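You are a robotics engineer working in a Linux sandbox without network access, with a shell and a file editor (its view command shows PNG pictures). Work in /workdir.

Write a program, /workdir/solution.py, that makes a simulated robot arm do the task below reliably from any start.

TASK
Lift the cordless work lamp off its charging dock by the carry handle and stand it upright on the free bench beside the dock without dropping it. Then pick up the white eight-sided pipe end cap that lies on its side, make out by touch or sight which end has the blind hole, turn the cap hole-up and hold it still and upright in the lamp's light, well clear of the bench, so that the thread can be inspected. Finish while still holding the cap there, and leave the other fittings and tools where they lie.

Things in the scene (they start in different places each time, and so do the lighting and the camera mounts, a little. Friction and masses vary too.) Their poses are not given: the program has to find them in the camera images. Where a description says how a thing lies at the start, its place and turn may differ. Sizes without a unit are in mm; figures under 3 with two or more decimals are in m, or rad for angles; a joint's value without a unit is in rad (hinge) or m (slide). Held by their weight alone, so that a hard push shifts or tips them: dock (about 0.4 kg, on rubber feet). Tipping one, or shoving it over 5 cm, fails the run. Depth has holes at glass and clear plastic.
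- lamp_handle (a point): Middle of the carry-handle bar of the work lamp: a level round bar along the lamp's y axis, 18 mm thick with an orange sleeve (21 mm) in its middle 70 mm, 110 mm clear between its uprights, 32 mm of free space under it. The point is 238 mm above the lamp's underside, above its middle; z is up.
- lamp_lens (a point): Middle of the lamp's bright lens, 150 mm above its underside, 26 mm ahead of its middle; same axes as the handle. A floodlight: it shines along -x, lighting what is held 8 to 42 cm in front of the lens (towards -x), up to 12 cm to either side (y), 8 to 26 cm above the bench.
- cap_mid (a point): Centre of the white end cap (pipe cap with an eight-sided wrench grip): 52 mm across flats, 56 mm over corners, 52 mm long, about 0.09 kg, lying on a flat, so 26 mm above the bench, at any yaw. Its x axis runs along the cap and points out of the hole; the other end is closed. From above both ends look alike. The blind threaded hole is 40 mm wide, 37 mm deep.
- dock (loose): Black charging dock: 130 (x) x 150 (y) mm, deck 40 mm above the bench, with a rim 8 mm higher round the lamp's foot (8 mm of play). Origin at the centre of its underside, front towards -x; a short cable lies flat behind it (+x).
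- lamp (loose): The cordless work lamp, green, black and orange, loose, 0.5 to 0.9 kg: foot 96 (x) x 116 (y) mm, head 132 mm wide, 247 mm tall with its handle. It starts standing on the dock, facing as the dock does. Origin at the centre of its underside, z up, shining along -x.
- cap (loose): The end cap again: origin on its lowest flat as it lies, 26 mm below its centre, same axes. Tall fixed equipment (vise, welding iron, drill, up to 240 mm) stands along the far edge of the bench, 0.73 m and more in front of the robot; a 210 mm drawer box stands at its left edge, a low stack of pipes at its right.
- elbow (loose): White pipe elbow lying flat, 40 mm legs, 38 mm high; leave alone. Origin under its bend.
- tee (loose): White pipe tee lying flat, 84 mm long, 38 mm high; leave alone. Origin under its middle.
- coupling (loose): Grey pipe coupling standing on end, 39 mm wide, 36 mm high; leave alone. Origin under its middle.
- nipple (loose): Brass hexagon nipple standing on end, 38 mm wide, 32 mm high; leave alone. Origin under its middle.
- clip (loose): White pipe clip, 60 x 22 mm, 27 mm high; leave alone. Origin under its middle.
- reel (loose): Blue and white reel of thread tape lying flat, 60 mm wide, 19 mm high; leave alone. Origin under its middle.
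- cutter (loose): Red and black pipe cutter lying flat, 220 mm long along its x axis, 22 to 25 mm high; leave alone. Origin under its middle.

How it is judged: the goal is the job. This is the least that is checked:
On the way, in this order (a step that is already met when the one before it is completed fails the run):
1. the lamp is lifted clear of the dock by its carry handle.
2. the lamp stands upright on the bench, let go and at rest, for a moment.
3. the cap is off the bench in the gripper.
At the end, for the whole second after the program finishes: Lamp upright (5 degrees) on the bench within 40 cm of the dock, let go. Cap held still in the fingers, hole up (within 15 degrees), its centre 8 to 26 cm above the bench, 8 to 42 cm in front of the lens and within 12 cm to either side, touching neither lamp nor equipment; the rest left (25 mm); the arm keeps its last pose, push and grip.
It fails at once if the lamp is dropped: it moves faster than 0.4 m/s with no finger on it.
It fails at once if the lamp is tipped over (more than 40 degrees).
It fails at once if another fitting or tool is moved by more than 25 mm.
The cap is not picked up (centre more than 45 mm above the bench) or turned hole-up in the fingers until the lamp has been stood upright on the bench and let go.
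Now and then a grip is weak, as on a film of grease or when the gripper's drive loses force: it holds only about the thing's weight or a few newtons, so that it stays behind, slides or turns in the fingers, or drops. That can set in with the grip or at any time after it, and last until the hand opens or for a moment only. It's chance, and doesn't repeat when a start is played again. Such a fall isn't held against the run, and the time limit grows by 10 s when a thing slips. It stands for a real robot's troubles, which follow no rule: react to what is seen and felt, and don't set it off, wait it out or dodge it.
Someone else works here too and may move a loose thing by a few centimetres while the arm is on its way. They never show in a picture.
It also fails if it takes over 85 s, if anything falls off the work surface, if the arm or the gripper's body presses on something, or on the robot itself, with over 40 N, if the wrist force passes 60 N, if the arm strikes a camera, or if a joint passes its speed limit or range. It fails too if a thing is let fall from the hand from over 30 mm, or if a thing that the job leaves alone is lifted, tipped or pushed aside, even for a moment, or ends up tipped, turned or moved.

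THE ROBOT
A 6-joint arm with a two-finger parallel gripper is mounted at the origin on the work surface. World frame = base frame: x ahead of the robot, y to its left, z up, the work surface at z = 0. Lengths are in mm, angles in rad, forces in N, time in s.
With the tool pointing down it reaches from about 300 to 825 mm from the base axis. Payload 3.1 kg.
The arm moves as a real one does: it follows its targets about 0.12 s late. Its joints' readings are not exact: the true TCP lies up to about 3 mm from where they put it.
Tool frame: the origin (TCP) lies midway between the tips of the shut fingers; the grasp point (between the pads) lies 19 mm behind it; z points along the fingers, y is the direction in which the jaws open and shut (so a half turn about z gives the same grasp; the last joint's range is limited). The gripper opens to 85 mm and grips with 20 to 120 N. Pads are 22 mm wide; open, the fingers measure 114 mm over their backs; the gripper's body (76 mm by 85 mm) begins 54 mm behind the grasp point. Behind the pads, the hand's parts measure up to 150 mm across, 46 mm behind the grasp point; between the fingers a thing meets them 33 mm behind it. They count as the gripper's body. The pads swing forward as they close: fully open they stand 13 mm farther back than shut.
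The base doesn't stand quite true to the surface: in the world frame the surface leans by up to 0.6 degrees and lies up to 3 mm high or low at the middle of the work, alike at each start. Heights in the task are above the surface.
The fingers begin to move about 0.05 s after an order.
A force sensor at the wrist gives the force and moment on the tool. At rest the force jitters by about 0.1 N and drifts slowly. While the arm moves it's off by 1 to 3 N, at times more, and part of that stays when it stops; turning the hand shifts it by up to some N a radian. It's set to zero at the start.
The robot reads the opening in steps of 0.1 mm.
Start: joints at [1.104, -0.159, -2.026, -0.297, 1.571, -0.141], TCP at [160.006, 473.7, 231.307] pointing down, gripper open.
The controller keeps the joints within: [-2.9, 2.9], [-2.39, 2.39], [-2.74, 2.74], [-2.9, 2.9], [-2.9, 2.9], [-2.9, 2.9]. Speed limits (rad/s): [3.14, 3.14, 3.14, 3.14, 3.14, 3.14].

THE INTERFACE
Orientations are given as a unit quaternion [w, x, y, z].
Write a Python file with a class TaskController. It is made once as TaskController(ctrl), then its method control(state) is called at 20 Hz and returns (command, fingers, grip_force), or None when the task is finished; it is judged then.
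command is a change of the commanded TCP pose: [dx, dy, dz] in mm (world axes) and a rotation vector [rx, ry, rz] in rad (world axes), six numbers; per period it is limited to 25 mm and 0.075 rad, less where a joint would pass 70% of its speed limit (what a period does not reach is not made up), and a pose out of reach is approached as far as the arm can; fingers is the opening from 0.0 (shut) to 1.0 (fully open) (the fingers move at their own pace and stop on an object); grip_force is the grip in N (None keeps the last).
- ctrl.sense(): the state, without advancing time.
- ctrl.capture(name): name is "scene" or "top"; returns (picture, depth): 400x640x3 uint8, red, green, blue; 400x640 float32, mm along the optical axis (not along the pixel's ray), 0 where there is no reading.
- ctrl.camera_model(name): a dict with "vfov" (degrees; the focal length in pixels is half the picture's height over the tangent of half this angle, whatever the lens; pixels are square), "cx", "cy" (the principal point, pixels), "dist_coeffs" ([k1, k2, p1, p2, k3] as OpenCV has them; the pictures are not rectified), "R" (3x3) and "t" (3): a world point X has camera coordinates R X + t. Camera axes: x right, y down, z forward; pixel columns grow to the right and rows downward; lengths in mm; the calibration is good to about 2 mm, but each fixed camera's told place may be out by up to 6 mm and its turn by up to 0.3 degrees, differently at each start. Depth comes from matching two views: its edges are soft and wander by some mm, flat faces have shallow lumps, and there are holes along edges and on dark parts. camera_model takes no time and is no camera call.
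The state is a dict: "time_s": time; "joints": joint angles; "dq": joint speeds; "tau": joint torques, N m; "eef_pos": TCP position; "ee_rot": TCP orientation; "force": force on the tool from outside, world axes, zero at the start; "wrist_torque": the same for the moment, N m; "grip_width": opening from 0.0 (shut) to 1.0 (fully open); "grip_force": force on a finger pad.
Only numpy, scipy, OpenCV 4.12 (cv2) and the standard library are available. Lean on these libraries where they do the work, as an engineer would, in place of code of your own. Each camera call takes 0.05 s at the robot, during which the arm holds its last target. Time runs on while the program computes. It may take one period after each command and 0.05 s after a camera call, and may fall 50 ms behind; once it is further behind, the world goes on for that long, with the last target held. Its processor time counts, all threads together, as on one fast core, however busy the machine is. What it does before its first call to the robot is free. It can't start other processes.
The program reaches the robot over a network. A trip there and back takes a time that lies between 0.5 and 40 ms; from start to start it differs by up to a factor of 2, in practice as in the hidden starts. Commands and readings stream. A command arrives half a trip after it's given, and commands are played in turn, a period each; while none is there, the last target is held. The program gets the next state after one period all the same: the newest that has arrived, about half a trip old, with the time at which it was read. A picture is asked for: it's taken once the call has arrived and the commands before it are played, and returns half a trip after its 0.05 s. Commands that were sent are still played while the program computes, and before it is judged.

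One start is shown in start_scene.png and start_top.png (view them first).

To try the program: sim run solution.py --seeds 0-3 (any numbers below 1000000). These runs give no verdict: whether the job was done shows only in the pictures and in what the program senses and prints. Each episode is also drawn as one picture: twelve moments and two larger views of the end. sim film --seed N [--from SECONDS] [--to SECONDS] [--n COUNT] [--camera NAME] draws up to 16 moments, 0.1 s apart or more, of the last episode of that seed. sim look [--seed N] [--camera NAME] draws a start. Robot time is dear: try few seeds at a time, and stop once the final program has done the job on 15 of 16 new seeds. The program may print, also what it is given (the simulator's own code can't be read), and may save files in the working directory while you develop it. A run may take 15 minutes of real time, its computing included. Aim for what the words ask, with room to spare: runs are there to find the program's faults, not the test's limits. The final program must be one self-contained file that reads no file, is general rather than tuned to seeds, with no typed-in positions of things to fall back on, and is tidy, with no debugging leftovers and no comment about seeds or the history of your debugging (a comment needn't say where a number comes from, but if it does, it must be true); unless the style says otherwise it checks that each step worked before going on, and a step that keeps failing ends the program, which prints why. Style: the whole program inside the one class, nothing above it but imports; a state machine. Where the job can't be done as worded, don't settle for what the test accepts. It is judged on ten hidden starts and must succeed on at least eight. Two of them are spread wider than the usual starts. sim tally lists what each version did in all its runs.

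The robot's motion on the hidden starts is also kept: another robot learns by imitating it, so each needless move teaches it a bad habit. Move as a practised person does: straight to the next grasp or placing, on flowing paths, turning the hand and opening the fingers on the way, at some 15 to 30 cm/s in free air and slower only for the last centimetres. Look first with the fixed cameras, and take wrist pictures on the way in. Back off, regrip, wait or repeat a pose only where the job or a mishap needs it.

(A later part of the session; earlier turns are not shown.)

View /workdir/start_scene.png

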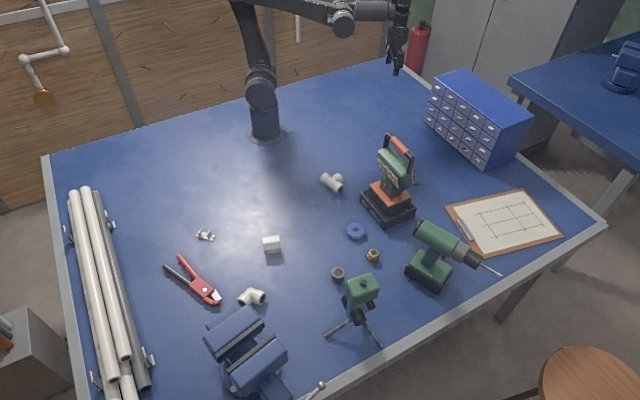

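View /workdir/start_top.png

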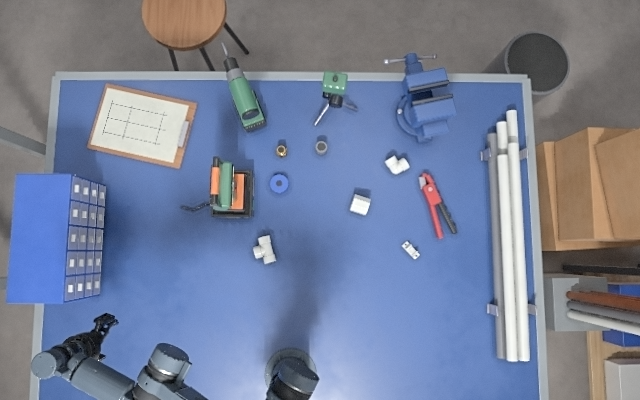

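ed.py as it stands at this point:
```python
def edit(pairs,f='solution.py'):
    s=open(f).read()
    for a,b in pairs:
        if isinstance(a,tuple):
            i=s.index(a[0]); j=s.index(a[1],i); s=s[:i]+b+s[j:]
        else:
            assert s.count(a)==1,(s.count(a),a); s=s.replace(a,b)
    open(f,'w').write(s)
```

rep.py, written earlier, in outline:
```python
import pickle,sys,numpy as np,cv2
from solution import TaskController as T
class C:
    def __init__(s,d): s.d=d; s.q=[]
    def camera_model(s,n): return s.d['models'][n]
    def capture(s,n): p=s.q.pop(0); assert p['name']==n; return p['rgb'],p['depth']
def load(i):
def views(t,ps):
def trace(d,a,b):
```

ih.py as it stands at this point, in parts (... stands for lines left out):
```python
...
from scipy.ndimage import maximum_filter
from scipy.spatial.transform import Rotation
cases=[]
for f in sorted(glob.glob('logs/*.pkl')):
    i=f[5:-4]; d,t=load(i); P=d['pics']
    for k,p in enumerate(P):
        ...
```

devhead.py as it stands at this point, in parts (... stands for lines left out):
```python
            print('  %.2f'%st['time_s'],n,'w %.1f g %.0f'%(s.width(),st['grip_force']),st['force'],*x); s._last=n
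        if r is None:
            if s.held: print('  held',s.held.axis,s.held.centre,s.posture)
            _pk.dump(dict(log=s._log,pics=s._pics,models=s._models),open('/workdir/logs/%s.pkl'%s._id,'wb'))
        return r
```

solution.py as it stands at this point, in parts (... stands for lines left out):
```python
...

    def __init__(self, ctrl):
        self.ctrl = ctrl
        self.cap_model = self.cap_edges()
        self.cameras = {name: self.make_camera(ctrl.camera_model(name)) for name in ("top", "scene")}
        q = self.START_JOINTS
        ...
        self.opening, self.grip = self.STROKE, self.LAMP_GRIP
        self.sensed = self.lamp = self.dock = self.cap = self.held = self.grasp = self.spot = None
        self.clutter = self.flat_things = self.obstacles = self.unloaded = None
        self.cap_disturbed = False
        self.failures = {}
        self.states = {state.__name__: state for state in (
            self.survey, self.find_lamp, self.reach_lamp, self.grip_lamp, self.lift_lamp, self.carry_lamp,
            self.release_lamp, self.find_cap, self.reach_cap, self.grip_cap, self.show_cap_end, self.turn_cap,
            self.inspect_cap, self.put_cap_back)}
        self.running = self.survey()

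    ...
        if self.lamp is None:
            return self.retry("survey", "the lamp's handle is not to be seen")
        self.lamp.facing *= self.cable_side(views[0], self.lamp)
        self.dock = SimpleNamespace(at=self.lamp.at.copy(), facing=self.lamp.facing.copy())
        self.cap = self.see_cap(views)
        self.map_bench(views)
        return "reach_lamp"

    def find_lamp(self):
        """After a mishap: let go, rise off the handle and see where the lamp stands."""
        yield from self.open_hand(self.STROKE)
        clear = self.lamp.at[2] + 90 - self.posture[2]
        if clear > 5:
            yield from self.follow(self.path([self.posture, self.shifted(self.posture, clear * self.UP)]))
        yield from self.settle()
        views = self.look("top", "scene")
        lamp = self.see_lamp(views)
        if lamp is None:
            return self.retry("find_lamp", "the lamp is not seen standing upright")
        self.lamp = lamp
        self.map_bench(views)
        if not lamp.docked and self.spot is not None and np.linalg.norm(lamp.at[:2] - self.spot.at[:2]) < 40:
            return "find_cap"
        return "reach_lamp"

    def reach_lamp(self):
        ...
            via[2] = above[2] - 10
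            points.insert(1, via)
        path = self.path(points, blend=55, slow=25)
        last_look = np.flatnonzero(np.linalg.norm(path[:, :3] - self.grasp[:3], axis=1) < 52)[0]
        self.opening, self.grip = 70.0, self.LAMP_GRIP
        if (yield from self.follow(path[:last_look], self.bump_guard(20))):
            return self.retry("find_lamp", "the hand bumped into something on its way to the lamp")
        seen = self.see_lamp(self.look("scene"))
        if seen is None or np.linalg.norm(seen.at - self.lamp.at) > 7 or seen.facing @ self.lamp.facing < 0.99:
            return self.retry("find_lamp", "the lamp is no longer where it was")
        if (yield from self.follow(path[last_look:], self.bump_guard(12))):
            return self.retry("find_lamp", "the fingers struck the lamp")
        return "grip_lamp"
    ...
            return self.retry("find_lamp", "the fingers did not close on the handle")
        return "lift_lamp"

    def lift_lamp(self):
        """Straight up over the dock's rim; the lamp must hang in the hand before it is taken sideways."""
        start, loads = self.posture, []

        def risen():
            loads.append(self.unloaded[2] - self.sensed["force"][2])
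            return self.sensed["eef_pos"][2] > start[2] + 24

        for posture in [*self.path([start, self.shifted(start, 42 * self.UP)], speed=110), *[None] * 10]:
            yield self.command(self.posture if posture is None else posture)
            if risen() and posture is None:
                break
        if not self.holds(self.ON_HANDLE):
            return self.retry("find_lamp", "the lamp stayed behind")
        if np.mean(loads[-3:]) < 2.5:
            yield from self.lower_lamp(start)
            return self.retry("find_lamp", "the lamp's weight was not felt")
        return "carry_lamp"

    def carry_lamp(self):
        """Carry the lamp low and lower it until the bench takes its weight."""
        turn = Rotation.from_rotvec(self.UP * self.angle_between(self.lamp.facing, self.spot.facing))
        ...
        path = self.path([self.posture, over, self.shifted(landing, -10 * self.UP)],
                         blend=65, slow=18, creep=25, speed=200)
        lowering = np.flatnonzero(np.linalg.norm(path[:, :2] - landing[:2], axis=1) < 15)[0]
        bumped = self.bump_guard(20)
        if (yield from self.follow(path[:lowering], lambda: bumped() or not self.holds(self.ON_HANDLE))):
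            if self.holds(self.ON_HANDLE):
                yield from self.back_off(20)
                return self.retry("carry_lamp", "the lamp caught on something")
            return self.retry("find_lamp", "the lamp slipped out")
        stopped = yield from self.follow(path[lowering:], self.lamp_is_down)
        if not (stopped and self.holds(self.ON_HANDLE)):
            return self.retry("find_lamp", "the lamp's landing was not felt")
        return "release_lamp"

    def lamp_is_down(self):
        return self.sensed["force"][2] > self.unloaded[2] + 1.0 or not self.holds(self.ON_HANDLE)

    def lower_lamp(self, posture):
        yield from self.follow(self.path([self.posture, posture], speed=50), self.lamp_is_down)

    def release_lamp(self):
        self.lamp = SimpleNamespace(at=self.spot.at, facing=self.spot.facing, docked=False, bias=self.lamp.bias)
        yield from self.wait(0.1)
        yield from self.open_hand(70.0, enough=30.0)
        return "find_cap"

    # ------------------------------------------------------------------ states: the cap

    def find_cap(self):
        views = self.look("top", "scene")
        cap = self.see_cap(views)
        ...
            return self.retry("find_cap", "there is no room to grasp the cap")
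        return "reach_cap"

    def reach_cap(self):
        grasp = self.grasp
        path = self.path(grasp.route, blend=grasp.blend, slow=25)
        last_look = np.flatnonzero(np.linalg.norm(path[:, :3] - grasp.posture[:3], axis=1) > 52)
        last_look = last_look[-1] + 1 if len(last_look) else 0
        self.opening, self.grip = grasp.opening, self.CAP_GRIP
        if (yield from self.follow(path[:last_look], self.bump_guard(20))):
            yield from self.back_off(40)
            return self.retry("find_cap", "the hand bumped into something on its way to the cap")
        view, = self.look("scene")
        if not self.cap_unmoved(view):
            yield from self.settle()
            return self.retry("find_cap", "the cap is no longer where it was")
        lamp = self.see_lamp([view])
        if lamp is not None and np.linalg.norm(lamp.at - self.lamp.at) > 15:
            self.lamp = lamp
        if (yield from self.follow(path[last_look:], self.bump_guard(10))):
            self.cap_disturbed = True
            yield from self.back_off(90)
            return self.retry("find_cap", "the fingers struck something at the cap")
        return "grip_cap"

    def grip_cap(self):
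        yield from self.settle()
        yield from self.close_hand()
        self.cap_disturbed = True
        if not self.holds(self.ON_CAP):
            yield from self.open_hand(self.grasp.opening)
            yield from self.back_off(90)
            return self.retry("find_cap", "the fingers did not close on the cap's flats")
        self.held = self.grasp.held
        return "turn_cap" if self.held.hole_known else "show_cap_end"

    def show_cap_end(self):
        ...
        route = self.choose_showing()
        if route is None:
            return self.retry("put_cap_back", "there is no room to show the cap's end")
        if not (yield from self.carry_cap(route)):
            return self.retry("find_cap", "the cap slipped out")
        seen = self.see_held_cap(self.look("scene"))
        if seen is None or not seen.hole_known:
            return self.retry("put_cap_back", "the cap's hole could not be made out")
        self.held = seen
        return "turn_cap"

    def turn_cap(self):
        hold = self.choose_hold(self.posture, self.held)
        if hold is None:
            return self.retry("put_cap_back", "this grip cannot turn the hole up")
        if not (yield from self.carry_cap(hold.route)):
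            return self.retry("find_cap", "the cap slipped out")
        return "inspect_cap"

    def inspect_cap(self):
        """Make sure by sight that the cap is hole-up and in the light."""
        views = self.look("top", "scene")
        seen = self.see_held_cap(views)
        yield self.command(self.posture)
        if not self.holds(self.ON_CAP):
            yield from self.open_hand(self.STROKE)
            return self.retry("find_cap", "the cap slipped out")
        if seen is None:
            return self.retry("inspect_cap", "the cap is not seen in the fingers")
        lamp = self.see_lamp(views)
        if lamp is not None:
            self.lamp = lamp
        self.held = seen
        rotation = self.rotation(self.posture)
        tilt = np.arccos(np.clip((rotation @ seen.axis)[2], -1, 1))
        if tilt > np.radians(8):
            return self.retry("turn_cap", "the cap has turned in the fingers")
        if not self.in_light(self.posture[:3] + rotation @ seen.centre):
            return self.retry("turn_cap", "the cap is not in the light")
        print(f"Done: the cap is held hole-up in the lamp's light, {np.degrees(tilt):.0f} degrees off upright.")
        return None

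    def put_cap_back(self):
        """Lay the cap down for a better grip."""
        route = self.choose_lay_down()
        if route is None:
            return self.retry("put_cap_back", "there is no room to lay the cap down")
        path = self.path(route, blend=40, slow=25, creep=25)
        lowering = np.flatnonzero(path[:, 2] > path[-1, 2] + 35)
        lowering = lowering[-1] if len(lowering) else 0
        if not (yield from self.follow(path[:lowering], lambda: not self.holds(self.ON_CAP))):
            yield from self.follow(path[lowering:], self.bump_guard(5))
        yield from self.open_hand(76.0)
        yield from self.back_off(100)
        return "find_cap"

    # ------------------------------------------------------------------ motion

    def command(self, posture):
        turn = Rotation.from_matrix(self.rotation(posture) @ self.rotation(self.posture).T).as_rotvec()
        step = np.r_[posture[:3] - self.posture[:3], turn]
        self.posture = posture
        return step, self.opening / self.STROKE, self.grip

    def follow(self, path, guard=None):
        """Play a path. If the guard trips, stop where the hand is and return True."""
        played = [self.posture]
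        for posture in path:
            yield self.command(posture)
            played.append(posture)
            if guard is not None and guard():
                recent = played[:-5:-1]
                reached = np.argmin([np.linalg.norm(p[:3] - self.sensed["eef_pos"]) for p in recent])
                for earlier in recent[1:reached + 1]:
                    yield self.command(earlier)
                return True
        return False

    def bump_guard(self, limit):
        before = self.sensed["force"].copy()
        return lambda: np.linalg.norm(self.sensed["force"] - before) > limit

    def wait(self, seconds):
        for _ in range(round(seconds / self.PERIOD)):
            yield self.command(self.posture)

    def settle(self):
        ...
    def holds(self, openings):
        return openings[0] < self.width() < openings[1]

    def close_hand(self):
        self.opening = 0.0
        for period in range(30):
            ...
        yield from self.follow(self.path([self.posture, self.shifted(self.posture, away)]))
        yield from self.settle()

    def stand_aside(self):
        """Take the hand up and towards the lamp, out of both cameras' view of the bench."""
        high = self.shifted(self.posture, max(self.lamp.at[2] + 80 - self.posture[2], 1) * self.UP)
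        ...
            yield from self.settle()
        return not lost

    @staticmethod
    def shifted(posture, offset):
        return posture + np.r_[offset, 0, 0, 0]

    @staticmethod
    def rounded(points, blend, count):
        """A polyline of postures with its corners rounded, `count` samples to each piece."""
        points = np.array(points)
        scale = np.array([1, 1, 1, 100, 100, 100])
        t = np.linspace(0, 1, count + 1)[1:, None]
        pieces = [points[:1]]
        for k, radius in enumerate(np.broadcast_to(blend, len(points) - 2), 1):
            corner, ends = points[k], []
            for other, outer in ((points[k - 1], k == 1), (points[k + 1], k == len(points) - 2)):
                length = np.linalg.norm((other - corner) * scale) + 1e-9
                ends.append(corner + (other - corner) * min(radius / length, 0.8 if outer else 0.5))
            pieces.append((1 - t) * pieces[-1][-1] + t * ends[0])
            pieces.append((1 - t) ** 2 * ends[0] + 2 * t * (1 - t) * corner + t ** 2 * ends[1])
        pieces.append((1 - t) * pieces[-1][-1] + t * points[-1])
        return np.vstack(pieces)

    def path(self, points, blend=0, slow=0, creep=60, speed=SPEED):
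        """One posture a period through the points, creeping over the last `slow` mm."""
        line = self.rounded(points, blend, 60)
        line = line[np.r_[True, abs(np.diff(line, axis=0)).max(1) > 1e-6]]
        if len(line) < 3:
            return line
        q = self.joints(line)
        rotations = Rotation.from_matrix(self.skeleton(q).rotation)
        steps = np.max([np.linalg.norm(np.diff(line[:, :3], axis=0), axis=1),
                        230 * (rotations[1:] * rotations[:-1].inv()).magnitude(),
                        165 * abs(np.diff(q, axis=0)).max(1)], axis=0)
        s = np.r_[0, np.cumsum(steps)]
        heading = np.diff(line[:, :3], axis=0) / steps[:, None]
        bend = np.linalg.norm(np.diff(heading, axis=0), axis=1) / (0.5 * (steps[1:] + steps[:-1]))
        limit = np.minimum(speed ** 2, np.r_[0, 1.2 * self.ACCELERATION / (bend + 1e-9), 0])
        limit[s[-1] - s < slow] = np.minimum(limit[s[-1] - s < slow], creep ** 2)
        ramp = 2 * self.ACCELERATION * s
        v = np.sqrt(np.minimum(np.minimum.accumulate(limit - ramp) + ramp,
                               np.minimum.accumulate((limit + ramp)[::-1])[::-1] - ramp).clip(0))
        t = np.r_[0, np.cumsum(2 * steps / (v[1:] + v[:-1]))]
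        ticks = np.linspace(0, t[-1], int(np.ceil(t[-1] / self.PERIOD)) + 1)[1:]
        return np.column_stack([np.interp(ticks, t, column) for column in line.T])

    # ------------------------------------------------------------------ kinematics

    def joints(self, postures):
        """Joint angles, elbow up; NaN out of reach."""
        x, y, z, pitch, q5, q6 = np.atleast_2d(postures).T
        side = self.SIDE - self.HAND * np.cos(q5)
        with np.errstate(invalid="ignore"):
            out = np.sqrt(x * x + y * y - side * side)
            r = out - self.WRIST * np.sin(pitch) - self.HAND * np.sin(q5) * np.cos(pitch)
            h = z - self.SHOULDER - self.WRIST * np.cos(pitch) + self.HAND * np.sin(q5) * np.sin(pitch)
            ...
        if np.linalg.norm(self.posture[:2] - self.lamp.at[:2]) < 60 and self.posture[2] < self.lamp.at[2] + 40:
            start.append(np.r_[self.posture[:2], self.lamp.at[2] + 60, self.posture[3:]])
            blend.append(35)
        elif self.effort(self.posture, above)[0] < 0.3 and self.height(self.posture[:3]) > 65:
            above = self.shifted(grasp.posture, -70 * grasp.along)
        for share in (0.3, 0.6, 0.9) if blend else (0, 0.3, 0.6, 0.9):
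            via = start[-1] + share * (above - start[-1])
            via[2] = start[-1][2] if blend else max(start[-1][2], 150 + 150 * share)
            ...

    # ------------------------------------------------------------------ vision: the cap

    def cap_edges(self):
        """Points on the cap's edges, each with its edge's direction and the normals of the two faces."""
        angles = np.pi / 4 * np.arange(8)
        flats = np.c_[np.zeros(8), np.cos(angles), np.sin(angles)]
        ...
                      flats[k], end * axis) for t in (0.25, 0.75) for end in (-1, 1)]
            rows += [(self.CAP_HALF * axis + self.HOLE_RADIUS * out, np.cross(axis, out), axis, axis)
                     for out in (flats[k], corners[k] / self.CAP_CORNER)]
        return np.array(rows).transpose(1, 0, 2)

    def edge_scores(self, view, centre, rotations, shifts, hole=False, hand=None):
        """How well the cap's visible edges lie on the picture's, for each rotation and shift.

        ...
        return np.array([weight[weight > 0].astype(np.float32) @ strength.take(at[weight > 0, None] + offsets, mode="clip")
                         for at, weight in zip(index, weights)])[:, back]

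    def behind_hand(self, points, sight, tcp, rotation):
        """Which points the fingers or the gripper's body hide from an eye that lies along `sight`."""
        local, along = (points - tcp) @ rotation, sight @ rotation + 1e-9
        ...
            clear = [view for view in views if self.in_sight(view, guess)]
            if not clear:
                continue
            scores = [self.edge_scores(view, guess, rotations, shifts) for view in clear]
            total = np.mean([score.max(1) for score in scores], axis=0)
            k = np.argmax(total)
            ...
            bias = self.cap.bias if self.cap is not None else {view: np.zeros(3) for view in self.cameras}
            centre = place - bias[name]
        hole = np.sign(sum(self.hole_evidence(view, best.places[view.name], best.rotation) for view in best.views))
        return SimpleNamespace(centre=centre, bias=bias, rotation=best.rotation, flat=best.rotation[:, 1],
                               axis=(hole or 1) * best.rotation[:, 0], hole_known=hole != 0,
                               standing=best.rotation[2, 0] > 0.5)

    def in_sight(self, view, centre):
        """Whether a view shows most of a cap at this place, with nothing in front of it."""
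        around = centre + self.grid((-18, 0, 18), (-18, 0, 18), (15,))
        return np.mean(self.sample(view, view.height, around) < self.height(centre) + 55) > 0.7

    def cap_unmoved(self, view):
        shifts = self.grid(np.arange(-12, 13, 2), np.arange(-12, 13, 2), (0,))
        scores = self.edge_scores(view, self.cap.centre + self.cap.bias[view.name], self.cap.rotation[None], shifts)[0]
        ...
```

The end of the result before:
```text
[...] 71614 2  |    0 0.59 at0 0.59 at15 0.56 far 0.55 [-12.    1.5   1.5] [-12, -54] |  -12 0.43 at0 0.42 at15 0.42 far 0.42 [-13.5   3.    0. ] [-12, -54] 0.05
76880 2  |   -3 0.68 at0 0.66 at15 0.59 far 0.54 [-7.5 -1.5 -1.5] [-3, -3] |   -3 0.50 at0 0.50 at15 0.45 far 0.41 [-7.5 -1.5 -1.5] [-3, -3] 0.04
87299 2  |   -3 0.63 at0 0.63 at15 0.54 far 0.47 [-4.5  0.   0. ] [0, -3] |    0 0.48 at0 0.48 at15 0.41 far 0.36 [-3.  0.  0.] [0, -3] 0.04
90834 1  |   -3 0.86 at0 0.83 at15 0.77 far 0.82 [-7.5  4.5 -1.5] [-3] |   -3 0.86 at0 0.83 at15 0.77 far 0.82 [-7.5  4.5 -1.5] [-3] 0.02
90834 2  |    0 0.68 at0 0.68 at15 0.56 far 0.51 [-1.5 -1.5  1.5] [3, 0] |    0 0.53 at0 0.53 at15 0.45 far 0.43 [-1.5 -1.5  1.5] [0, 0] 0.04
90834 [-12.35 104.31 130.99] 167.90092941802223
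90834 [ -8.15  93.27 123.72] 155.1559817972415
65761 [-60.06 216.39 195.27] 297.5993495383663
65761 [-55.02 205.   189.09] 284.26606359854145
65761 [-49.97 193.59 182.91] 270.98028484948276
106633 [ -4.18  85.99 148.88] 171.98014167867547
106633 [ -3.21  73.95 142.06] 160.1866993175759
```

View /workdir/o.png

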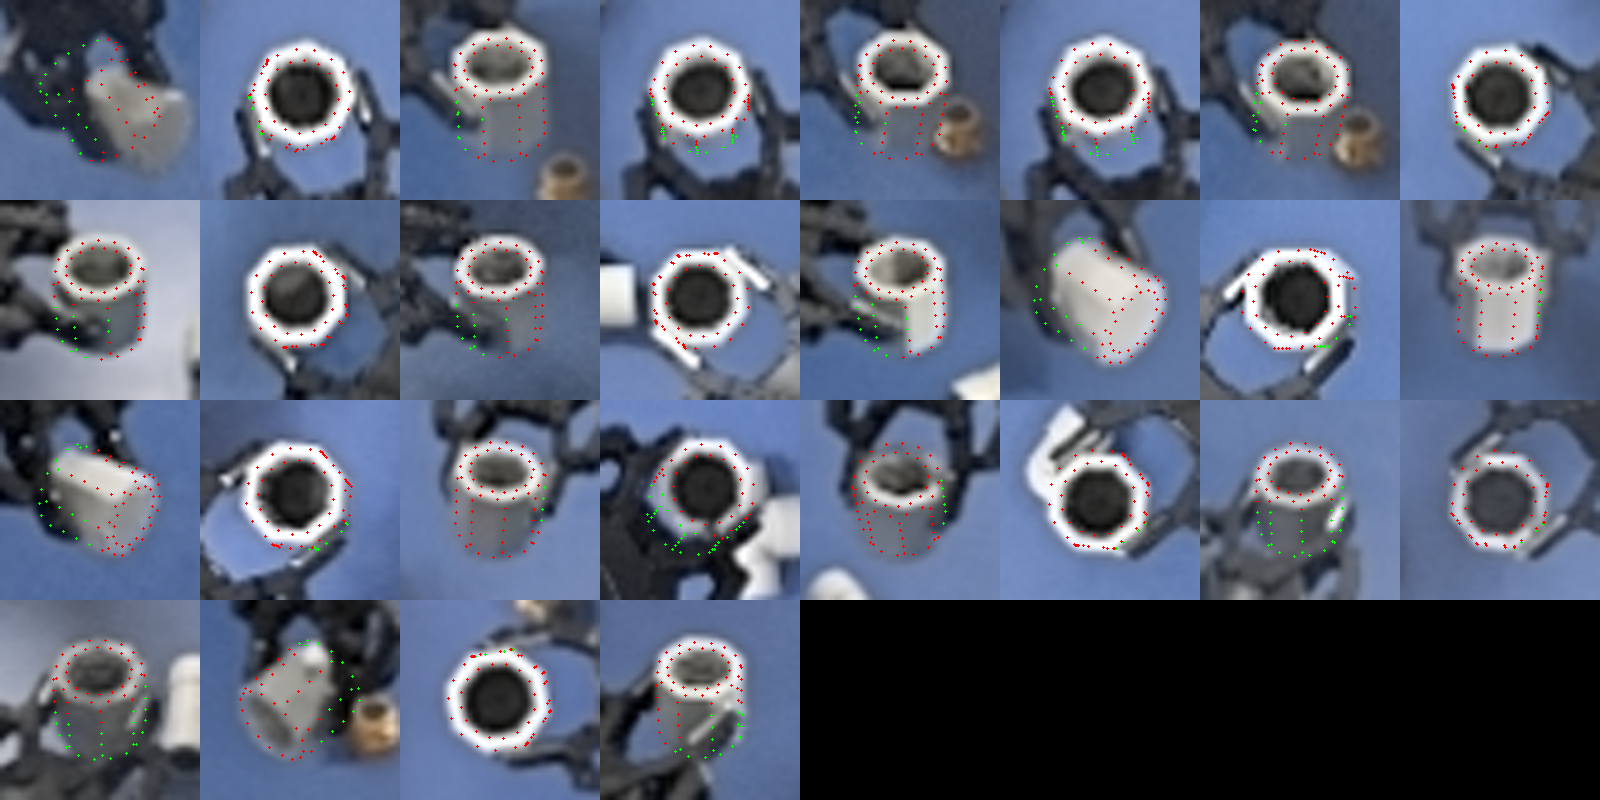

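```bash
cd /workdir; cat > e3.py <<'E'
from ed import edit
edit([
("POW=1\n",""),
("self.cap_model = self.cap_edges()","self.cap_model, self.cap_faces = self.cap_shape()"),
("""        self.lamp = lamp
        self.map_bench(views)
""","""        self.lamp = lamp
        if lamp.docked:
            self.dock = lamp
        self.map_bench(views)
"""),
("self.dock = SimpleNamespace(at=self.lamp.at.copy(), facing=self.lamp.facing.copy())","self.dock = self.lamp"),
("axis=1) < 52)[0]","axis=1) < 65)[0]"),
(("    def lift_lamp","    def carry_lamp"),'''    def lift_lamp(self):
        """Straight up over the dock's rim; the lamp must hang in the hand before it is taken sideways."""
        start = self.posture
        yield from self.follow(self.path([start, self.shifted(start, 42 * self.UP)], speed=110))
        for _ in range(10):
            if self.sensed["eef_pos"][2] > start[2] + 24 and self.lamp_hangs():
                break
            yield self.command(self.posture)
        if not self.holds(self.ON_HANDLE):
            return self.retry("find_lamp", "the lamp stayed behind")
        if not (self.lamp_hangs() and self.grips_firmly()):
            yield from self.follow(self.path([self.posture, start], speed=60), stop_if=self.lamp_pushed)
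            return self.retry("find_lamp", "the grip on the handle is weak")
        return "carry_lamp"

'''),
(("        bumped = self.bump_guard(20)\n        if (yield from self.follow(path[:lowering], lambda","    # ------------------------------------------------------------------ states: the cap"),'''        bumped = self.bump_guard(20)
        if (yield from self.follow(path[:lowering], lambda: bumped() or not self.holds(self.ON_HANDLE))):
            if self.holds(self.ON_HANDLE):
                yield from self.back_off(20)
                return self.retry("carry_lamp", "the lamp caught on something")
            return self.retry("find_lamp", "the lamp slipped out")
        yield from self.follow(path[lowering:], self.lamp_pushed, recoil=True)
        return "release_lamp"

    def release_lamp(self):
        yield from self.wait(0.1)
        if not self.holds(self.ON_HANDLE):
            return self.retry("find_lamp", "the lamp slipped out")
        self.lamp = SimpleNamespace(at=self.spot.at, facing=self.spot.facing, docked=False, bias=self.lamp.bias)
        if self.lamp_hangs():
            return self.retry("carry_lamp", "the bench has not taken the lamp's weight")
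        yield from self.open_hand(70.0, enough=30.0)
        return "find_cap"

    def lamp_hangs(self):
        return self.sensed["force"][2] < self.unloaded[2] - 2.5

    def lamp_pushed(self):
        return self.sensed["force"][2] > self.unloaded[2] + 1.0

'''),
(("    def reach_cap","    def grip_cap"),'''    def reach_cap(self):
        """Go for the cap, with a last look on the way in: is it still there, and does the lamp stand?"""
        grasp = self.grasp
        path = self.path(grasp.route, blend=grasp.blend, slow=25)
        far = np.flatnonzero(np.linalg.norm(path[:, :3] - grasp.posture[:3], axis=1) > 80)
        last_look = far[-1] + 1 if len(far) > 10 else 0
        self.opening, self.grip = grasp.opening, self.CAP_GRIP
        if last_look:
            if (yield from self.follow(path[:last_look], self.bump_guard(20), recoil=True)):
                yield from self.back_off(40)
                return self.retry("find_cap", "the hand bumped into something on its way to the cap")
            view, = self.look("scene")
            lamp = self.see_lamp([view]) or self.see_lamp(self.look("top"))
            if lamp is None or lamp.docked:
                return self.retry("find_lamp", "the lamp is not seen standing on the bench")
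            if np.linalg.norm(lamp.at - self.lamp.at) > 15:
                self.lamp = lamp
            cap = self.track_cap(view)
            if cap is None:
                yield from self.back_off(80)
                return self.retry("find_cap", "the cap went out of sight")
            if cap is not self.cap:
                self.cap = cap
                self.grasp = self.choose_cap_grasp()
                return self.retry("reach_cap" if self.grasp else "find_cap", "the cap has been moved")
        if (yield from self.follow(path[last_look:], self.bump_guard(10), recoil=True)):
            self.cap_disturbed = True
            yield from self.back_off(110)
            return self.retry("find_cap", "the fingers struck something at the cap")
        return "grip_cap"

'''),
("""            yield from self.back_off(90)
            return self.retry("find_cap", "the fingers did not""","""            yield from self.back_off(110)
            return self.retry("find_cap", "the fingers did not"""),
("""        if not (yield from self.carry_cap(route)):
            return self.retry("find_cap", "the cap slipped out")
        seen = self.see_held_cap(self.look("scene"))
        if seen is None or not seen.hole_known:
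            return self.retry("put_cap_back", "the cap's hole could not be made out")
        self.held = seen
        return "turn_cap"
""","""        if not (yield from self.carry_cap(route)):
            return "save_cap"
        seen = self.see_held_cap(self.look("scene"), reach=12)
        if seen is None or not seen.hole_known:
            return self.retry("put_cap_back", "the cap's hole could not be made out")
        self.held = SimpleNamespace(axis=self.held.axis * np.sign(self.held.axis @ seen.axis), hole_known=True,
                                    centre=self.held.centre)
        return "turn_cap"
"""),
("""        if not (yield from self.carry_cap(hold.route)):
            return self.retry("find_cap", "the cap slipped out")
        return "inspect_cap"
""","""        return "inspect_cap" if (yield from self.carry_cap(hold.route)) else "save_cap"
"""),
(("    def inspect_cap","    # ------------------------------------------------------------------ motion"),'''    def inspect_cap(self):
        """Make sure by sight that the cap is hole-up, in the light, and still."""
        views = self.look("top", "scene")
        seen = self.see_held_cap(views, reach=90)
        lamp = self.see_lamp(views)
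        if lamp is not None and np.linalg.norm(lamp.at - self.lamp.at) > 15:
            self.lamp = lamp
        yield self.command(self.posture)
        if not self.cap_is_safe():
            return "save_cap"
        if seen is None:
            return self.retry("put_cap_back", "the cap is not seen where it should be in the fingers")
        rotation = self.rotation(self.posture)
        centre = self.posture[:3] + rotation @ seen.centre
        tilt = np.degrees(np.arccos(np.clip((rotation @ seen.axis)[2], -1, 1)))
        if tilt > 7.5:
            self.held, self.corrections = seen, self.corrections + 1
            return self.retry("turn_cap" if self.corrections < 3 else "put_cap_back", "the cap turned in the fingers")
        if not self.in_light(centre):
            return self.retry("turn_cap", "the cap is not in the light")
        yield from self.wait(0.2)
        creep = self.cap_creep(views[1], self.look("scene")[0], centre)
        yield self.command(self.posture)
        if not self.cap_is_safe():
            return "save_cap"
        if creep > 3:
            return self.retry("put_cap_back", "the cap is sliding in the fingers")
        print(f"Done: the cap is held hole-up in the lamp's light, about {tilt:.0f} degrees off upright.")
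        return None

    def save_cap(self):
        """The grip has gone weak or the cap is gone: get it back onto the bench for a new grip."""
        if self.holds(self.ON_CAP):
            if np.linalg.norm((self.posture - self.grasp.posture) * [1, 1, 0.2, 100, 100, 100]) > 18:
                return self.retry("put_cap_back", "the grip on the cap is weak")
            yield from self.follow(self.path([self.posture, self.grasp.posture], slow=15),
                                   lambda: not self.holds(self.ON_CAP))
            if self.holds(self.ON_CAP):
                yield from self.settle()
                yield from self.open_hand(self.grasp.opening, enough=64.0)
                return self.retry("grip_cap", "the grip on the cap is weak")
        self.opening = self.STROKE
        yield from self.rise_to(125)
        yield from self.wait(0.4)
        return self.retry("find_cap", "the cap slipped out")

    def put_cap_back(self):
        """Lay the cap down for a better grip."""
        route = self.choose_lay_down()
        if route is None:
            return self.retry("put_cap_back", "there is no room to lay the cap down")
        path = self.path(route, blend=40, slow=25, creep=30)
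        high = np.flatnonzero(path[:, 2] > path[-1, 2] + 40)
        lowering = high[-1] if len(high) else 0
        if (yield from self.follow(path[:lowering], lambda: not self.holds(self.ON_CAP))):
            return "save_cap"
        yield from self.follow(path[lowering:], self.bump_guard(6), recoil=True)
        yield from self.settle()
        yield from self.open_hand(76.0)
        yield from self.back_off(110)
        return "find_cap"

    def cap_is_safe(self):
        return self.holds(self.ON_CAP) and self.grips_firmly()

'''),
("self.inspect_cap, self.put_cap_back","self.inspect_cap, self.save_cap, self.put_cap_back"),
("        self.cap_disturbed = False\n","        self.cap_disturbed, self.corrections = False, 0\n"),
("        self.held = self.grasp.held\n","        self.held, self.corrections = self.grasp.held, 0\n"),
(("    def follow","    def bump_guard"),'''    def follow(self, path, stop_if=None, recoil=False):
        """Play a path; True if it was cut short. With `recoil` the target then goes back to where the hand is."""
        played = [self.posture]
        for posture in path:
            yield self.command(posture)
            played.append(posture)
            if stop_if is not None and stop_if():
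                recent = played[:-5:-1] if recoil else played[-1:]
                reached = np.argmin([np.linalg.norm(p[:3] - self.sensed["eef_pos"]) for p in recent])
                for earlier in recent[1:reached + 1]:
                    yield self.command(earlier)
                return True
        return False

'''),
("self.follow(path[:last_look], self.bump_guard(20))):\n            return self.retry(\"find_lamp\"","self.follow(path[:last_look], self.bump_guard(20), recoil=True)):\n            return self.retry(\"find_lamp\""),
("self.bump_guard(12))):","self.bump_guard(12), recoil=True)):"),
("    def close_hand(self):","""    def grips_firmly(self):
        return self.sensed["grip_force"] > 0.25 * self.grip

    def close_hand(self):"""),
("""        clear = self.lamp.at[2] + 90 - self.posture[2]
        if clear > 5:
            yield from self.follow(self.path([self.posture, self.shifted(self.posture, clear * self.UP)]))
        yield from self.settle()
""","""        yield from self.rise_to(self.lamp.at[2] + 70)
"""),
(("    def stand_aside","    @staticmethod\n    def shifted"),'''    def rise_to(self, level):
        if self.posture[2] < level - 5:
            yield from self.follow(self.path([self.posture, np.r_[self.posture[:2], level, self.posture[3:]]]))
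        yield from self.settle()

    def stand_aside(self):
        """Get the hand out of the cameras' way: up if it is low, otherwise over to the lamp."""
        if self.posture[2] < 190:
            yield from self.rise_to(210)
            return
        high = np.r_[self.posture[:2], self.lamp.at[2] + 80, self.posture[3:]]
        aside = np.r_[self.lamp.at[:2], high[2], np.pi / 2, np.pi / 2, self.posture[5]]
        yield from self.follow(self.path([self.posture, high, aside], blend=40), self.bump_guard(20), recoil=True)
        yield from self.settle()

    def carry_cap(self, route):
        """Move with the cap in hand; False if the grip fails on the way."""
        if (yield from self.follow(self.path(route, blend=45), lambda: not self.cap_is_safe())):
            return False
        yield from self.settle()
        return True

'''),
("""        elif self.effort(self.posture, above)[0] < 0.3 and self.height(self.posture[:3]) > 65:
            above = self.shifted(grasp.posture, -70 * grasp.along)
""","""        elif self.effort(self.posture, above)[0] < 0.3 and self.height(self.posture[:3]) > 65:
            above = self.shifted(grasp.posture, -60 * grasp.along)
"""),
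("    def cap_edges(self):\n        \"\"\"Points on the cap's edges, each with its edge's direction and the normals of the two faces.\"\"\"",
 "    def cap_shape(self):\n        \"\"\"Points on the cap's edges (place, direction, the two faces' normals) and on its flats (place, normal).\"\"\""),
("        return np.array(rows).transpose(1, 0, 2)\n","""        faces = [(self.CAP_HALF * flat + t * axis, flat) for flat in flats for t in (-17, 0, 17)]
        return np.array(rows).transpose(1, 0, 2), np.array(faces).transpose(1, 0, 2)
"""),
(("    def edge_scores","    def behind_hand"),'''    @staticmethod
    def cap_cues(view, pixel):
        """Round a pixel, magnified three times: edge strength in 16 directions, then whiteness."""
        patch = cv2.getRectSubPix(view.rgb, (64, 64), tuple(pixel), patchType=cv2.CV_32F)
        patch = np.log(cv2.resize(patch, None, fx=3, fy=3, interpolation=cv2.INTER_CUBIC).clip(0) + 30)
        gx, gy = (cv2.Sobel(patch, -1, *order, scale=3 / 8) for order in ((1, 0), (0, 1)))
        xx, xy, yy = (product @ np.full(3, 1 / 3, np.float32) for product in (gx * gx, gx * gy, gy * gy))
        angles = (np.arange(16, dtype=np.float32) * np.pi / 16)[:, None, None]
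        across = np.sqrt(abs(np.cos(angles) ** 2 * xx + np.sin(2 * angles) * xy + np.sin(angles) ** 2 * yy))
        edges = across - 0.5 * np.roll(across, 8, axis=0)
        red, blue = patch[..., 0], patch[..., 2]
        white = np.minimum((red - blue + 0.25) / 0.15, (red - 4.45) / 0.3).clip(0, 1)
        return np.concatenate([edges / (abs(edges) + 0.12), white[None] - 1])

    def cap_scores(self, view, centre, rotations, shifts, hole=False, hand=None):
        """How well the cap's visible edges and flats fit the picture, for each rotation and shift.

        With `hole`, the rim of a hole at the +x end counts too. What lies behind the `hand` does not count.
        """
        middle = self.project(view.camera, centre)[0]
        to_pixels = 3 * (self.project(view.camera, centre + np.eye(3)) - middle)
        sight = (view.camera.eye - centre) / np.linalg.norm(view.camera.eye - centre)
        places, directions, first, second = self.cap_model[:, None] @ rotations.transpose(0, 2, 1)
        on_flats, normals = self.cap_faces[:, None] @ rotations.transpose(0, 2, 1)
        first, second, directions = first @ sight, second @ sight, directions @ to_pixels
        length, area = np.linalg.norm(directions, axis=-1), (normals @ sight - 0.3).clip(0)
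        if hand is not None:
            length *= ~self.behind_hand(centre + places, sight, *hand)
            area *= ~self.behind_hand(centre + on_flats, sight, *hand)

        def shares(amounts, least):
            return amounts / amounts.sum(1, keepdims=True).clip(least)

        rim = (self.cap_model[2] == self.cap_model[3]).all(1)
        outline, crease = length * (first * second <= 0) * ~rim, length * (np.minimum(first, second) > 0)
        if hole:
            weights = 1.4 * shares(outline + crease * np.where(rim, first > 0.3, 0.7), 9)
        else:
            weights = shares(outline, 9) + 0.7 * shares(crease * ~rim, 9)
        weights = np.hstack([weights, 0.4 * shares(area, 2)]).astype(np.float32)
        layers = np.rint(np.arctan2(directions[..., 0], -directions[..., 1]) / np.pi * 16).astype(int) % 16
        layers = np.hstack([layers, np.full(area.shape, 16)])
        index = layers * 192 * 192 + np.rint(np.hstack([places, on_flats]) @ to_pixels + 95.5).astype(int) @ [1, 192]
        offsets, back = np.unique(np.rint(shifts @ to_pixels).astype(int) @ [1, 192], return_inverse=True)
        cues = self.cap_cues(view, middle)
        return np.array([weight[weight > 0] @ cues.take(at[weight > 0, None] + offsets, mode="clip")
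                         for at, weight in zip(index, weights)])[:, back]

'''),
("scores = [self.edge_scores(view, guess,","scores = [self.cap_scores(view, guess,"),
("""        return SimpleNamespace(centre=centre, bias=bias, rotation=best.rotation, flat=best.rotation[:, 1],
                               axis=(hole or 1) * best.rotation[:, 0], hole_known=hole != 0,
                               standing=best.rotation[2, 0] > 0.5)
""","""        known = self.cap
        if not hole and known is not None and known.hole_known and not self.cap_disturbed:
            hole = np.rint(0.6 * known.axis @ best.rotation[:, 0])
        return self.cap_at(centre, best.rotation * [hole or 1, hole or 1, 1], hole != 0, bias)

    @staticmethod
    def cap_at(centre, rotation, hole_known, bias):
        \"\"\"`bias` is where each camera sees the cap, relative to `centre`.\"\"\"
        return SimpleNamespace(centre=centre, rotation=rotation, axis=rotation[:, 0], flat=rotation[:, 1],
                               standing=abs(rotation[2, 0]) > 0.5, hole_known=hole_known, bias=bias)
"""),
])
s=open('solution.py').read()
s=s[:s.index("    def cap_unmoved")]+'''    def track_cap(self, view):
        """The same cap if it lies where it lay, a new one if it has been nudged, None if it is not seen."""
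        cap = self.cap
        turns = np.arange(-18, 19, 6)
        rotations = Rotation.from_euler("z", turns, degrees=True).as_matrix() @ cap.rotation
        shifts = self.grid(range(-48, 49, 2), range(-48, 49, 2), (0,))
        scores = self.cap_scores(view, cap.centre + cap.bias[view.name], rotations, shifts)
        unmoved = scores[abs(turns) < 7][:, np.linalg.norm(shifts, axis=1) < 4.5].max()
        if scores.max() < 0.55:
            return None
        if unmoved > scores.max() - 0.05:
            return cap
        turn, shift = np.unravel_index(np.argmax(scores), scores.shape)
        return self.cap_at(cap.centre + shifts[shift], rotations[turn], cap.hole_known, cap.bias)

    def see_held_cap(self, views, reach):
        """The cap in the tool frame: it can slide between the pads, and turn there by up to `reach` degrees."""
        tcp, hand = self.sensed["eef_pos"], Rotation.from_quat(self.sensed["ee_rot"], scalar_first=True).as_matrix()
        expected = tcp + hand @ self.held.centre
        views = [view for view in views if self.in_sight(view, expected + self.cap.bias[view.name])]
        if not views:
            return None
        turns = np.radians(np.arange(-reach, reach + 1, 3))
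        in_hand = Rotation.from_euler("y", np.arctan2(-self.held.axis[2], self.held.axis[0]) + turns).as_matrix()
        along, across = np.arange(-21, 22, 1.5), np.arange(-6, 7, 1.5)
        slides = self.grid(along, across, along)
        scores = [self.cap_scores(view, expected + self.cap.bias[view.name], hand @ in_hand, slides @ hand.T,
                                  self.held.hole_known, (tcp + self.cap.bias[view.name], hand)) for view in views]
        total = np.mean([maximum_filter(score.reshape(-1, len(along), len(across), len(along)), (1, 3, 3, 3))
                         for score in scores], axis=0).reshape(len(turns), -1)
        total -= 0.06 * np.minimum(abs(turns) / 0.25, 1)[:, None] + 0.003 * np.linalg.norm(slides, axis=1)
        turn, slide = np.unravel_index(np.argmax(total), total.shape)
        if total[turn, slide] < 0.45:
            return None
        near = np.flatnonzero(abs(slides - slides[slide]).max(1) < 2)
        hole = np.sign(sum(self.hole_evidence(
            view, expected + self.cap.bias[view.name] + hand @ slides[near[np.argmax(score[turn, near])]],
            hand @ in_hand[turn]) for view, score in zip(views, scores)))
        return SimpleNamespace(axis=(hole or 1) * in_hand[turn][:, 0], hole_known=hole != 0 or self.held.hole_known,
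                               centre=self.held.centre + slides[slide] * [1, 0, 1])

    def cap_creep(self, before, after, centre):
        """How far the upright cap's rim has moved between two views from one camera."""
        rim = centre + self.cap.bias[before.name] + self.CAP_HALF * self.UP
        pixel = self.project(before.camera, rim).astype(np.float32)
        moved = cv2.calcOpticalFlowPyrLK(before.rgb, after.rgb, pixel, None, winSize=(15, 15), maxLevel=1)[0]
        return np.linalg.norm(moved - pixel) * np.linalg.norm(rim - before.camera.eye) / before.camera.matrix[0, 0]
'''
open('solution.py','w').write(s)
E
python3 e3.py; cat > chk.py <<'E'
from rep import *
import glob,time,sys
from types import SimpleNamespace as NS
for f in (sorted(glob.glob('logs/*.pkl')) if len(sys.argv)<2 else ['logs/%s.pkl'%a for a in sys.argv[1:]]):
    i=f[5:-4]; d,t=load(i); P=d['pics']; best=[]
    o=t.cap_scores
    def spy(*a,**k): r=o(*a,**k); best.append(round(float(r.max()),2)); return r
    t.cap_scores=spy
    for k,p in enumerate(P):
        best.clear(); t0=time.process_time(); r=None; st=p['state']
        if st=='inspect_cap' and p['name']=='top': h=t.see_held_cap(views(t,P[k:k+2]),90); r=h and (np.degrees(np.arccos(min(1,h.axis@t.held.axis))).round(),h.centre-t.held.centre, t.see_lamp(views(t,P[k:k+2])) is not None)
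        elif st=='show_cap_end': h=t.see_held_cap(views(t,[p]),12); r=h and (h.axis,h.hole_known,h.centre-t.held.centre)
        elif st=='reach_cap' and p['name']=='scene':
            v=views(t,[p]); c=t.track_cap(v[0]); l=t.see_lamp(v); r=(c and c.centre-t.cap.centre,c and np.degrees(t.angle_between(t.cap.flat,c.flat)).round(), 'lamp',l and (l.at-t.lamp.at,np.degrees(t.angle_between(l.facing,t.lamp.facing)).round(1)))
        elif st=='reach_lamp':
            l=t.see_lamp(views(t,[p])); r=l and (l.at-t.lamp.at,np.degrees(t.angle_between(l.facing,t.lamp.facing)).round(1))
        elif st=='find_cap' and p['name']=='top':
            t.cap_disturbed=p['held'] is not None; c=t.see_cap(views(t,P[k:k+2])); r=c and (c.centre,c.axis,c.hole_known)
        else: continue
        print(i,st,r,best,'%.0f ms'%(1000*(time.process_time()-t0)))
E
OMP_NUM_THREADS=1 python3 chk.py | sed 's/np.float64//g;s/array//g' | sort -k2,2 -s
```

```text
106633 find_cap (([ 442.73, -246.3 ,   28.98]), ([ 0.21, -0.98, -0.  ]), np.True_) [0.99, 0.98, 0.49, 0.44, 0.32, 0.41] 57 ms
106633 find_cap (([ 451.1 , -232.61,   28.9 ]), ([ 0.21, -0.98, -0.  ]), np.True_) [0.22, 0.34, 1.02, 0.78] 40 ms
56123 find_cap (([ 413.04, -204.67,   28.71]), ([0.84, 0.54, 0.  ]), np.True_) [1.05, 0.74, 0.32, 0.51, 0.37] 48 ms
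62594 find_cap (([ 498.21, -181.12,   28.6 ]), ([ 0.87, -0.5 , -0.  ]), np.True_) [0.98, 0.82, 0.34, 0.3, 0.42, 0.4] 62 ms
65761 find_cap (([ 565.82, -278.22,   29.17]), ([0.99, 0.16, 0.  ]), np.True_) [0.99, 0.91, 0.38, 0.33, 0.27, 0.34] 46 ms
65761 find_cap None [0.26, 0.39, 0.29, 0.46, 0.26, 0.34] 45 ms
65761 find_cap (([ 552.38, -256.49,   29.04]), ([0.99, 0.16, 0.  ]), np.True_) [1.02, 0.94, 0.37, 0.4, 0.34, 0.33] 46 ms
65761 find_cap (([ 551.33, -252.44,   29.04]), ([0.99, 0.1 , 0.  ]), np.True_) [0.24, 0.42, 0.36, 0.36, 0.89, 0.18, 0.32] 55 ms
69339 find_cap (([ 539.64, -253.53,   29.03]), ([0., 1., 0.]), np.False_) [1.0, 0.94, 0.32, 0.35, 0.23, 0.27] 45 ms
71614 find_cap (([ 376.55, -240.25,   28.94]), ([0.36, 0.93, 0.  ]), np.False_) [0.97, 0.31, 0.42, 0.34, 0.58] 51 ms
71614 find_cap (([558.23, -96.27,  28.14]), ([0., 0., 1.]), np.True_) [0.33, 0.47, 0.45, 0.45, 0.36, 0.49, 1.03, 0.61] 56 ms
76880 find_cap (([459.31, -31.63,  27.69]), ([-1.  , -0.05, -0.  ]), np.True_) [1.04, 0.76, 0.3, 0.44, 0.42, 0.51] 58 ms
87299 find_cap (([ 485.83, -144.98,   28.37]), ([-0.87,  0.5 ,  0.  ]), np.True_) [1.02, 0.73, 0.3, 0.23, 0.24, 0.27] 42 ms
90834 find_cap (([ 554.  , -155.97,   28.46]), ([0.45, 0.89, 0.  ]), np.False_) [1.0, 0.35, 0.37, 0.28] 31 ms
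90834 find_cap (([ 570.31, -164.95,   28.51]), ([0.5 , 0.87, 0.  ]), np.False_) [1.01, 1.05, 0.3, 0.35, 0.43, 0.37] 41 ms
106633 inspect_cap ((6.0), ([-1.5,  0. , -1.5]), True) [0.73] 60 ms
106633 inspect_cap None [] 5 ms
106633 inspect_cap ((0.0), ([-1.5,  0. ,  0. ]), True) [1.01, 0.73] 99 ms
56123 inspect_cap ((0.0), ([ 1.5,  0. , -3. ]), True) [1.04, 0.85] 85 ms
62594 inspect_cap ((0.0), ([0., 0., 0.]), True) [0.75] 52 ms
65761 inspect_cap ((0.0), ([0., 0., 0.]), True) [0.99] 48 ms
69339 inspect_cap ((0.0), ([0. , 0. , 1.5]), True) [0.92, 0.75] 79 ms
71614 inspect_cap ((54.0), ([ 12. ,   0. , -19.5]), True) [0.84] 46 ms
71614 inspect_cap ((42.0), ([-16.5,   0. , -19.5]), True) [0.65] 43 ms
76880 inspect_cap ((3.0), ([0., 0., 0.]), True) [1.01, 0.88] 74 ms
87299 inspect_cap ((0.0), ([0., 0., 0.]), True) [0.98, 0.81] 68 ms
90834 inspect_cap ((0.0), ([0. , 0. , 1.5]), True) [0.84] 46 ms
106633 reach_cap (([10., 12.,  0.]), (6.0), 'lamp', (([ 0.27, -0.33, -0.  ]), (3.0))) [0.88] 12 ms
106633 reach_cap (([0., 0., 0.]), (0.0), 'lamp', (([ 1.24, -0.27, -0.01]), (1.2))) [0.69] 12 ms
56123 reach_cap (([0., 0., 0.]), (0.0), 'lamp', None) [0.77] 13 ms
62594 reach_cap (([0., 0., 0.]), (0.0), 'lamp', (([ 1.37, -3.35,  0.02]), (2.8))) [0.76] 11 ms
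65761 reach_cap (([14., 26.,  0.]), (0.0), 'lamp', (([-0.8 ,  3.65, -0.02]), (0.8))) [0.63] 13 ms
65761 reach_cap (([0., 0., 0.]), (0.0), 'lamp', (([ 0.41,  3.59, -0.02]), (1.6))) [0.68] 14 ms
65761 reach_cap (([0., 0., 0.]), (0.0), 'lamp', (([ 1.22,  3.65, -0.01]), (1.4))) [0.79] 14 ms
69339 reach_cap (([0., 0., 0.]), (0.0), 'lamp', (([ 1.37, -0.08, -0.01]), (3.1))) [0.8] 13 ms
71614 reach_cap (([0., 0., 0.]), (0.0), 'lamp', (([ 4.03, -5.21,  0.01]), (3.9))) [0.95] 14 ms
71614 reach_cap (([0., 0., 0.]), (0.0), 'lamp', (([ 1.75, -1.3 ,  0.01]), (4.0))) [0.59] 10 ms
76880 reach_cap (([0., 0., 0.]), (0.0), 'lamp', (([ 1.36, -1.38, -0.  ]), (3.7))) [0.84] 12 ms
87299 reach_cap (None, None, 'lamp', (([ 4.44, -6.7 ,  0.01]), (5.9))) [0.53] 12 ms
90834 reach_cap (([ 16., -10.,   0.]), (0.0), 'lamp', (([-1.17,  0.72, -0.  ]), (3.9))) [1.02] 12 ms
90834 reach_cap (([0., 0., 0.]), (0.0), 'lamp', (([-1.17,  0.72, -0.01]), (3.9))) [1.01] 11 ms
106633 reach_lamp (([-0.76, -0.12, -0.02]), (2.0)) [] 9 ms
56123 reach_lamp (([-0.41,  0.13, -0.03]), (2.0)) [] 6 ms
62594 reach_lamp (([-1.89,  0.59,  0.02]), (2.8)) [] 7 ms
65761 reach_lamp (([ 0.84, -0.14, -0.01]), (-0.1)) [] 9 ms
69339 reach_lamp (([ 0.32, -0.01,  0.03]), (2.4)) [] 6 ms
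71614 reach_lamp (([-0.38,  0.46, -0.  ]), (2.2)) [] 6 ms
76880 reach_lamp (([ 0.68, -0.16,  0.  ]), (2.3)) [] 6 ms
87299 reach_lamp (([ 1.2 , -0.01, -0.  ]), (3.0)) [] 6 ms
90834 reach_lamp (([-0.39,  0.13,  0.02]), (2.1)) [] 6 ms
106633 show_cap_end (([ 0.92, -0.  , -0.39]), np.True_, ([0., 0., 0.])) [0.6] 13 ms
69339 show_cap_end (([ 0.92, -0.  , -0.39]), np.True_, ([0., 0., 0.])) [0.93] 11 ms
71614 show_cap_end (([ 0.92, -0.  , -0.39]), np.True_, ([-1.5,  0. ,  1.5])) [0.93] 14 ms
90834 show_cap_end (([ 0.9 , -0.  ,  0.44]), np.True_, ([ 0. ,  0. , -1.5])) [0.86] 10 ms
```

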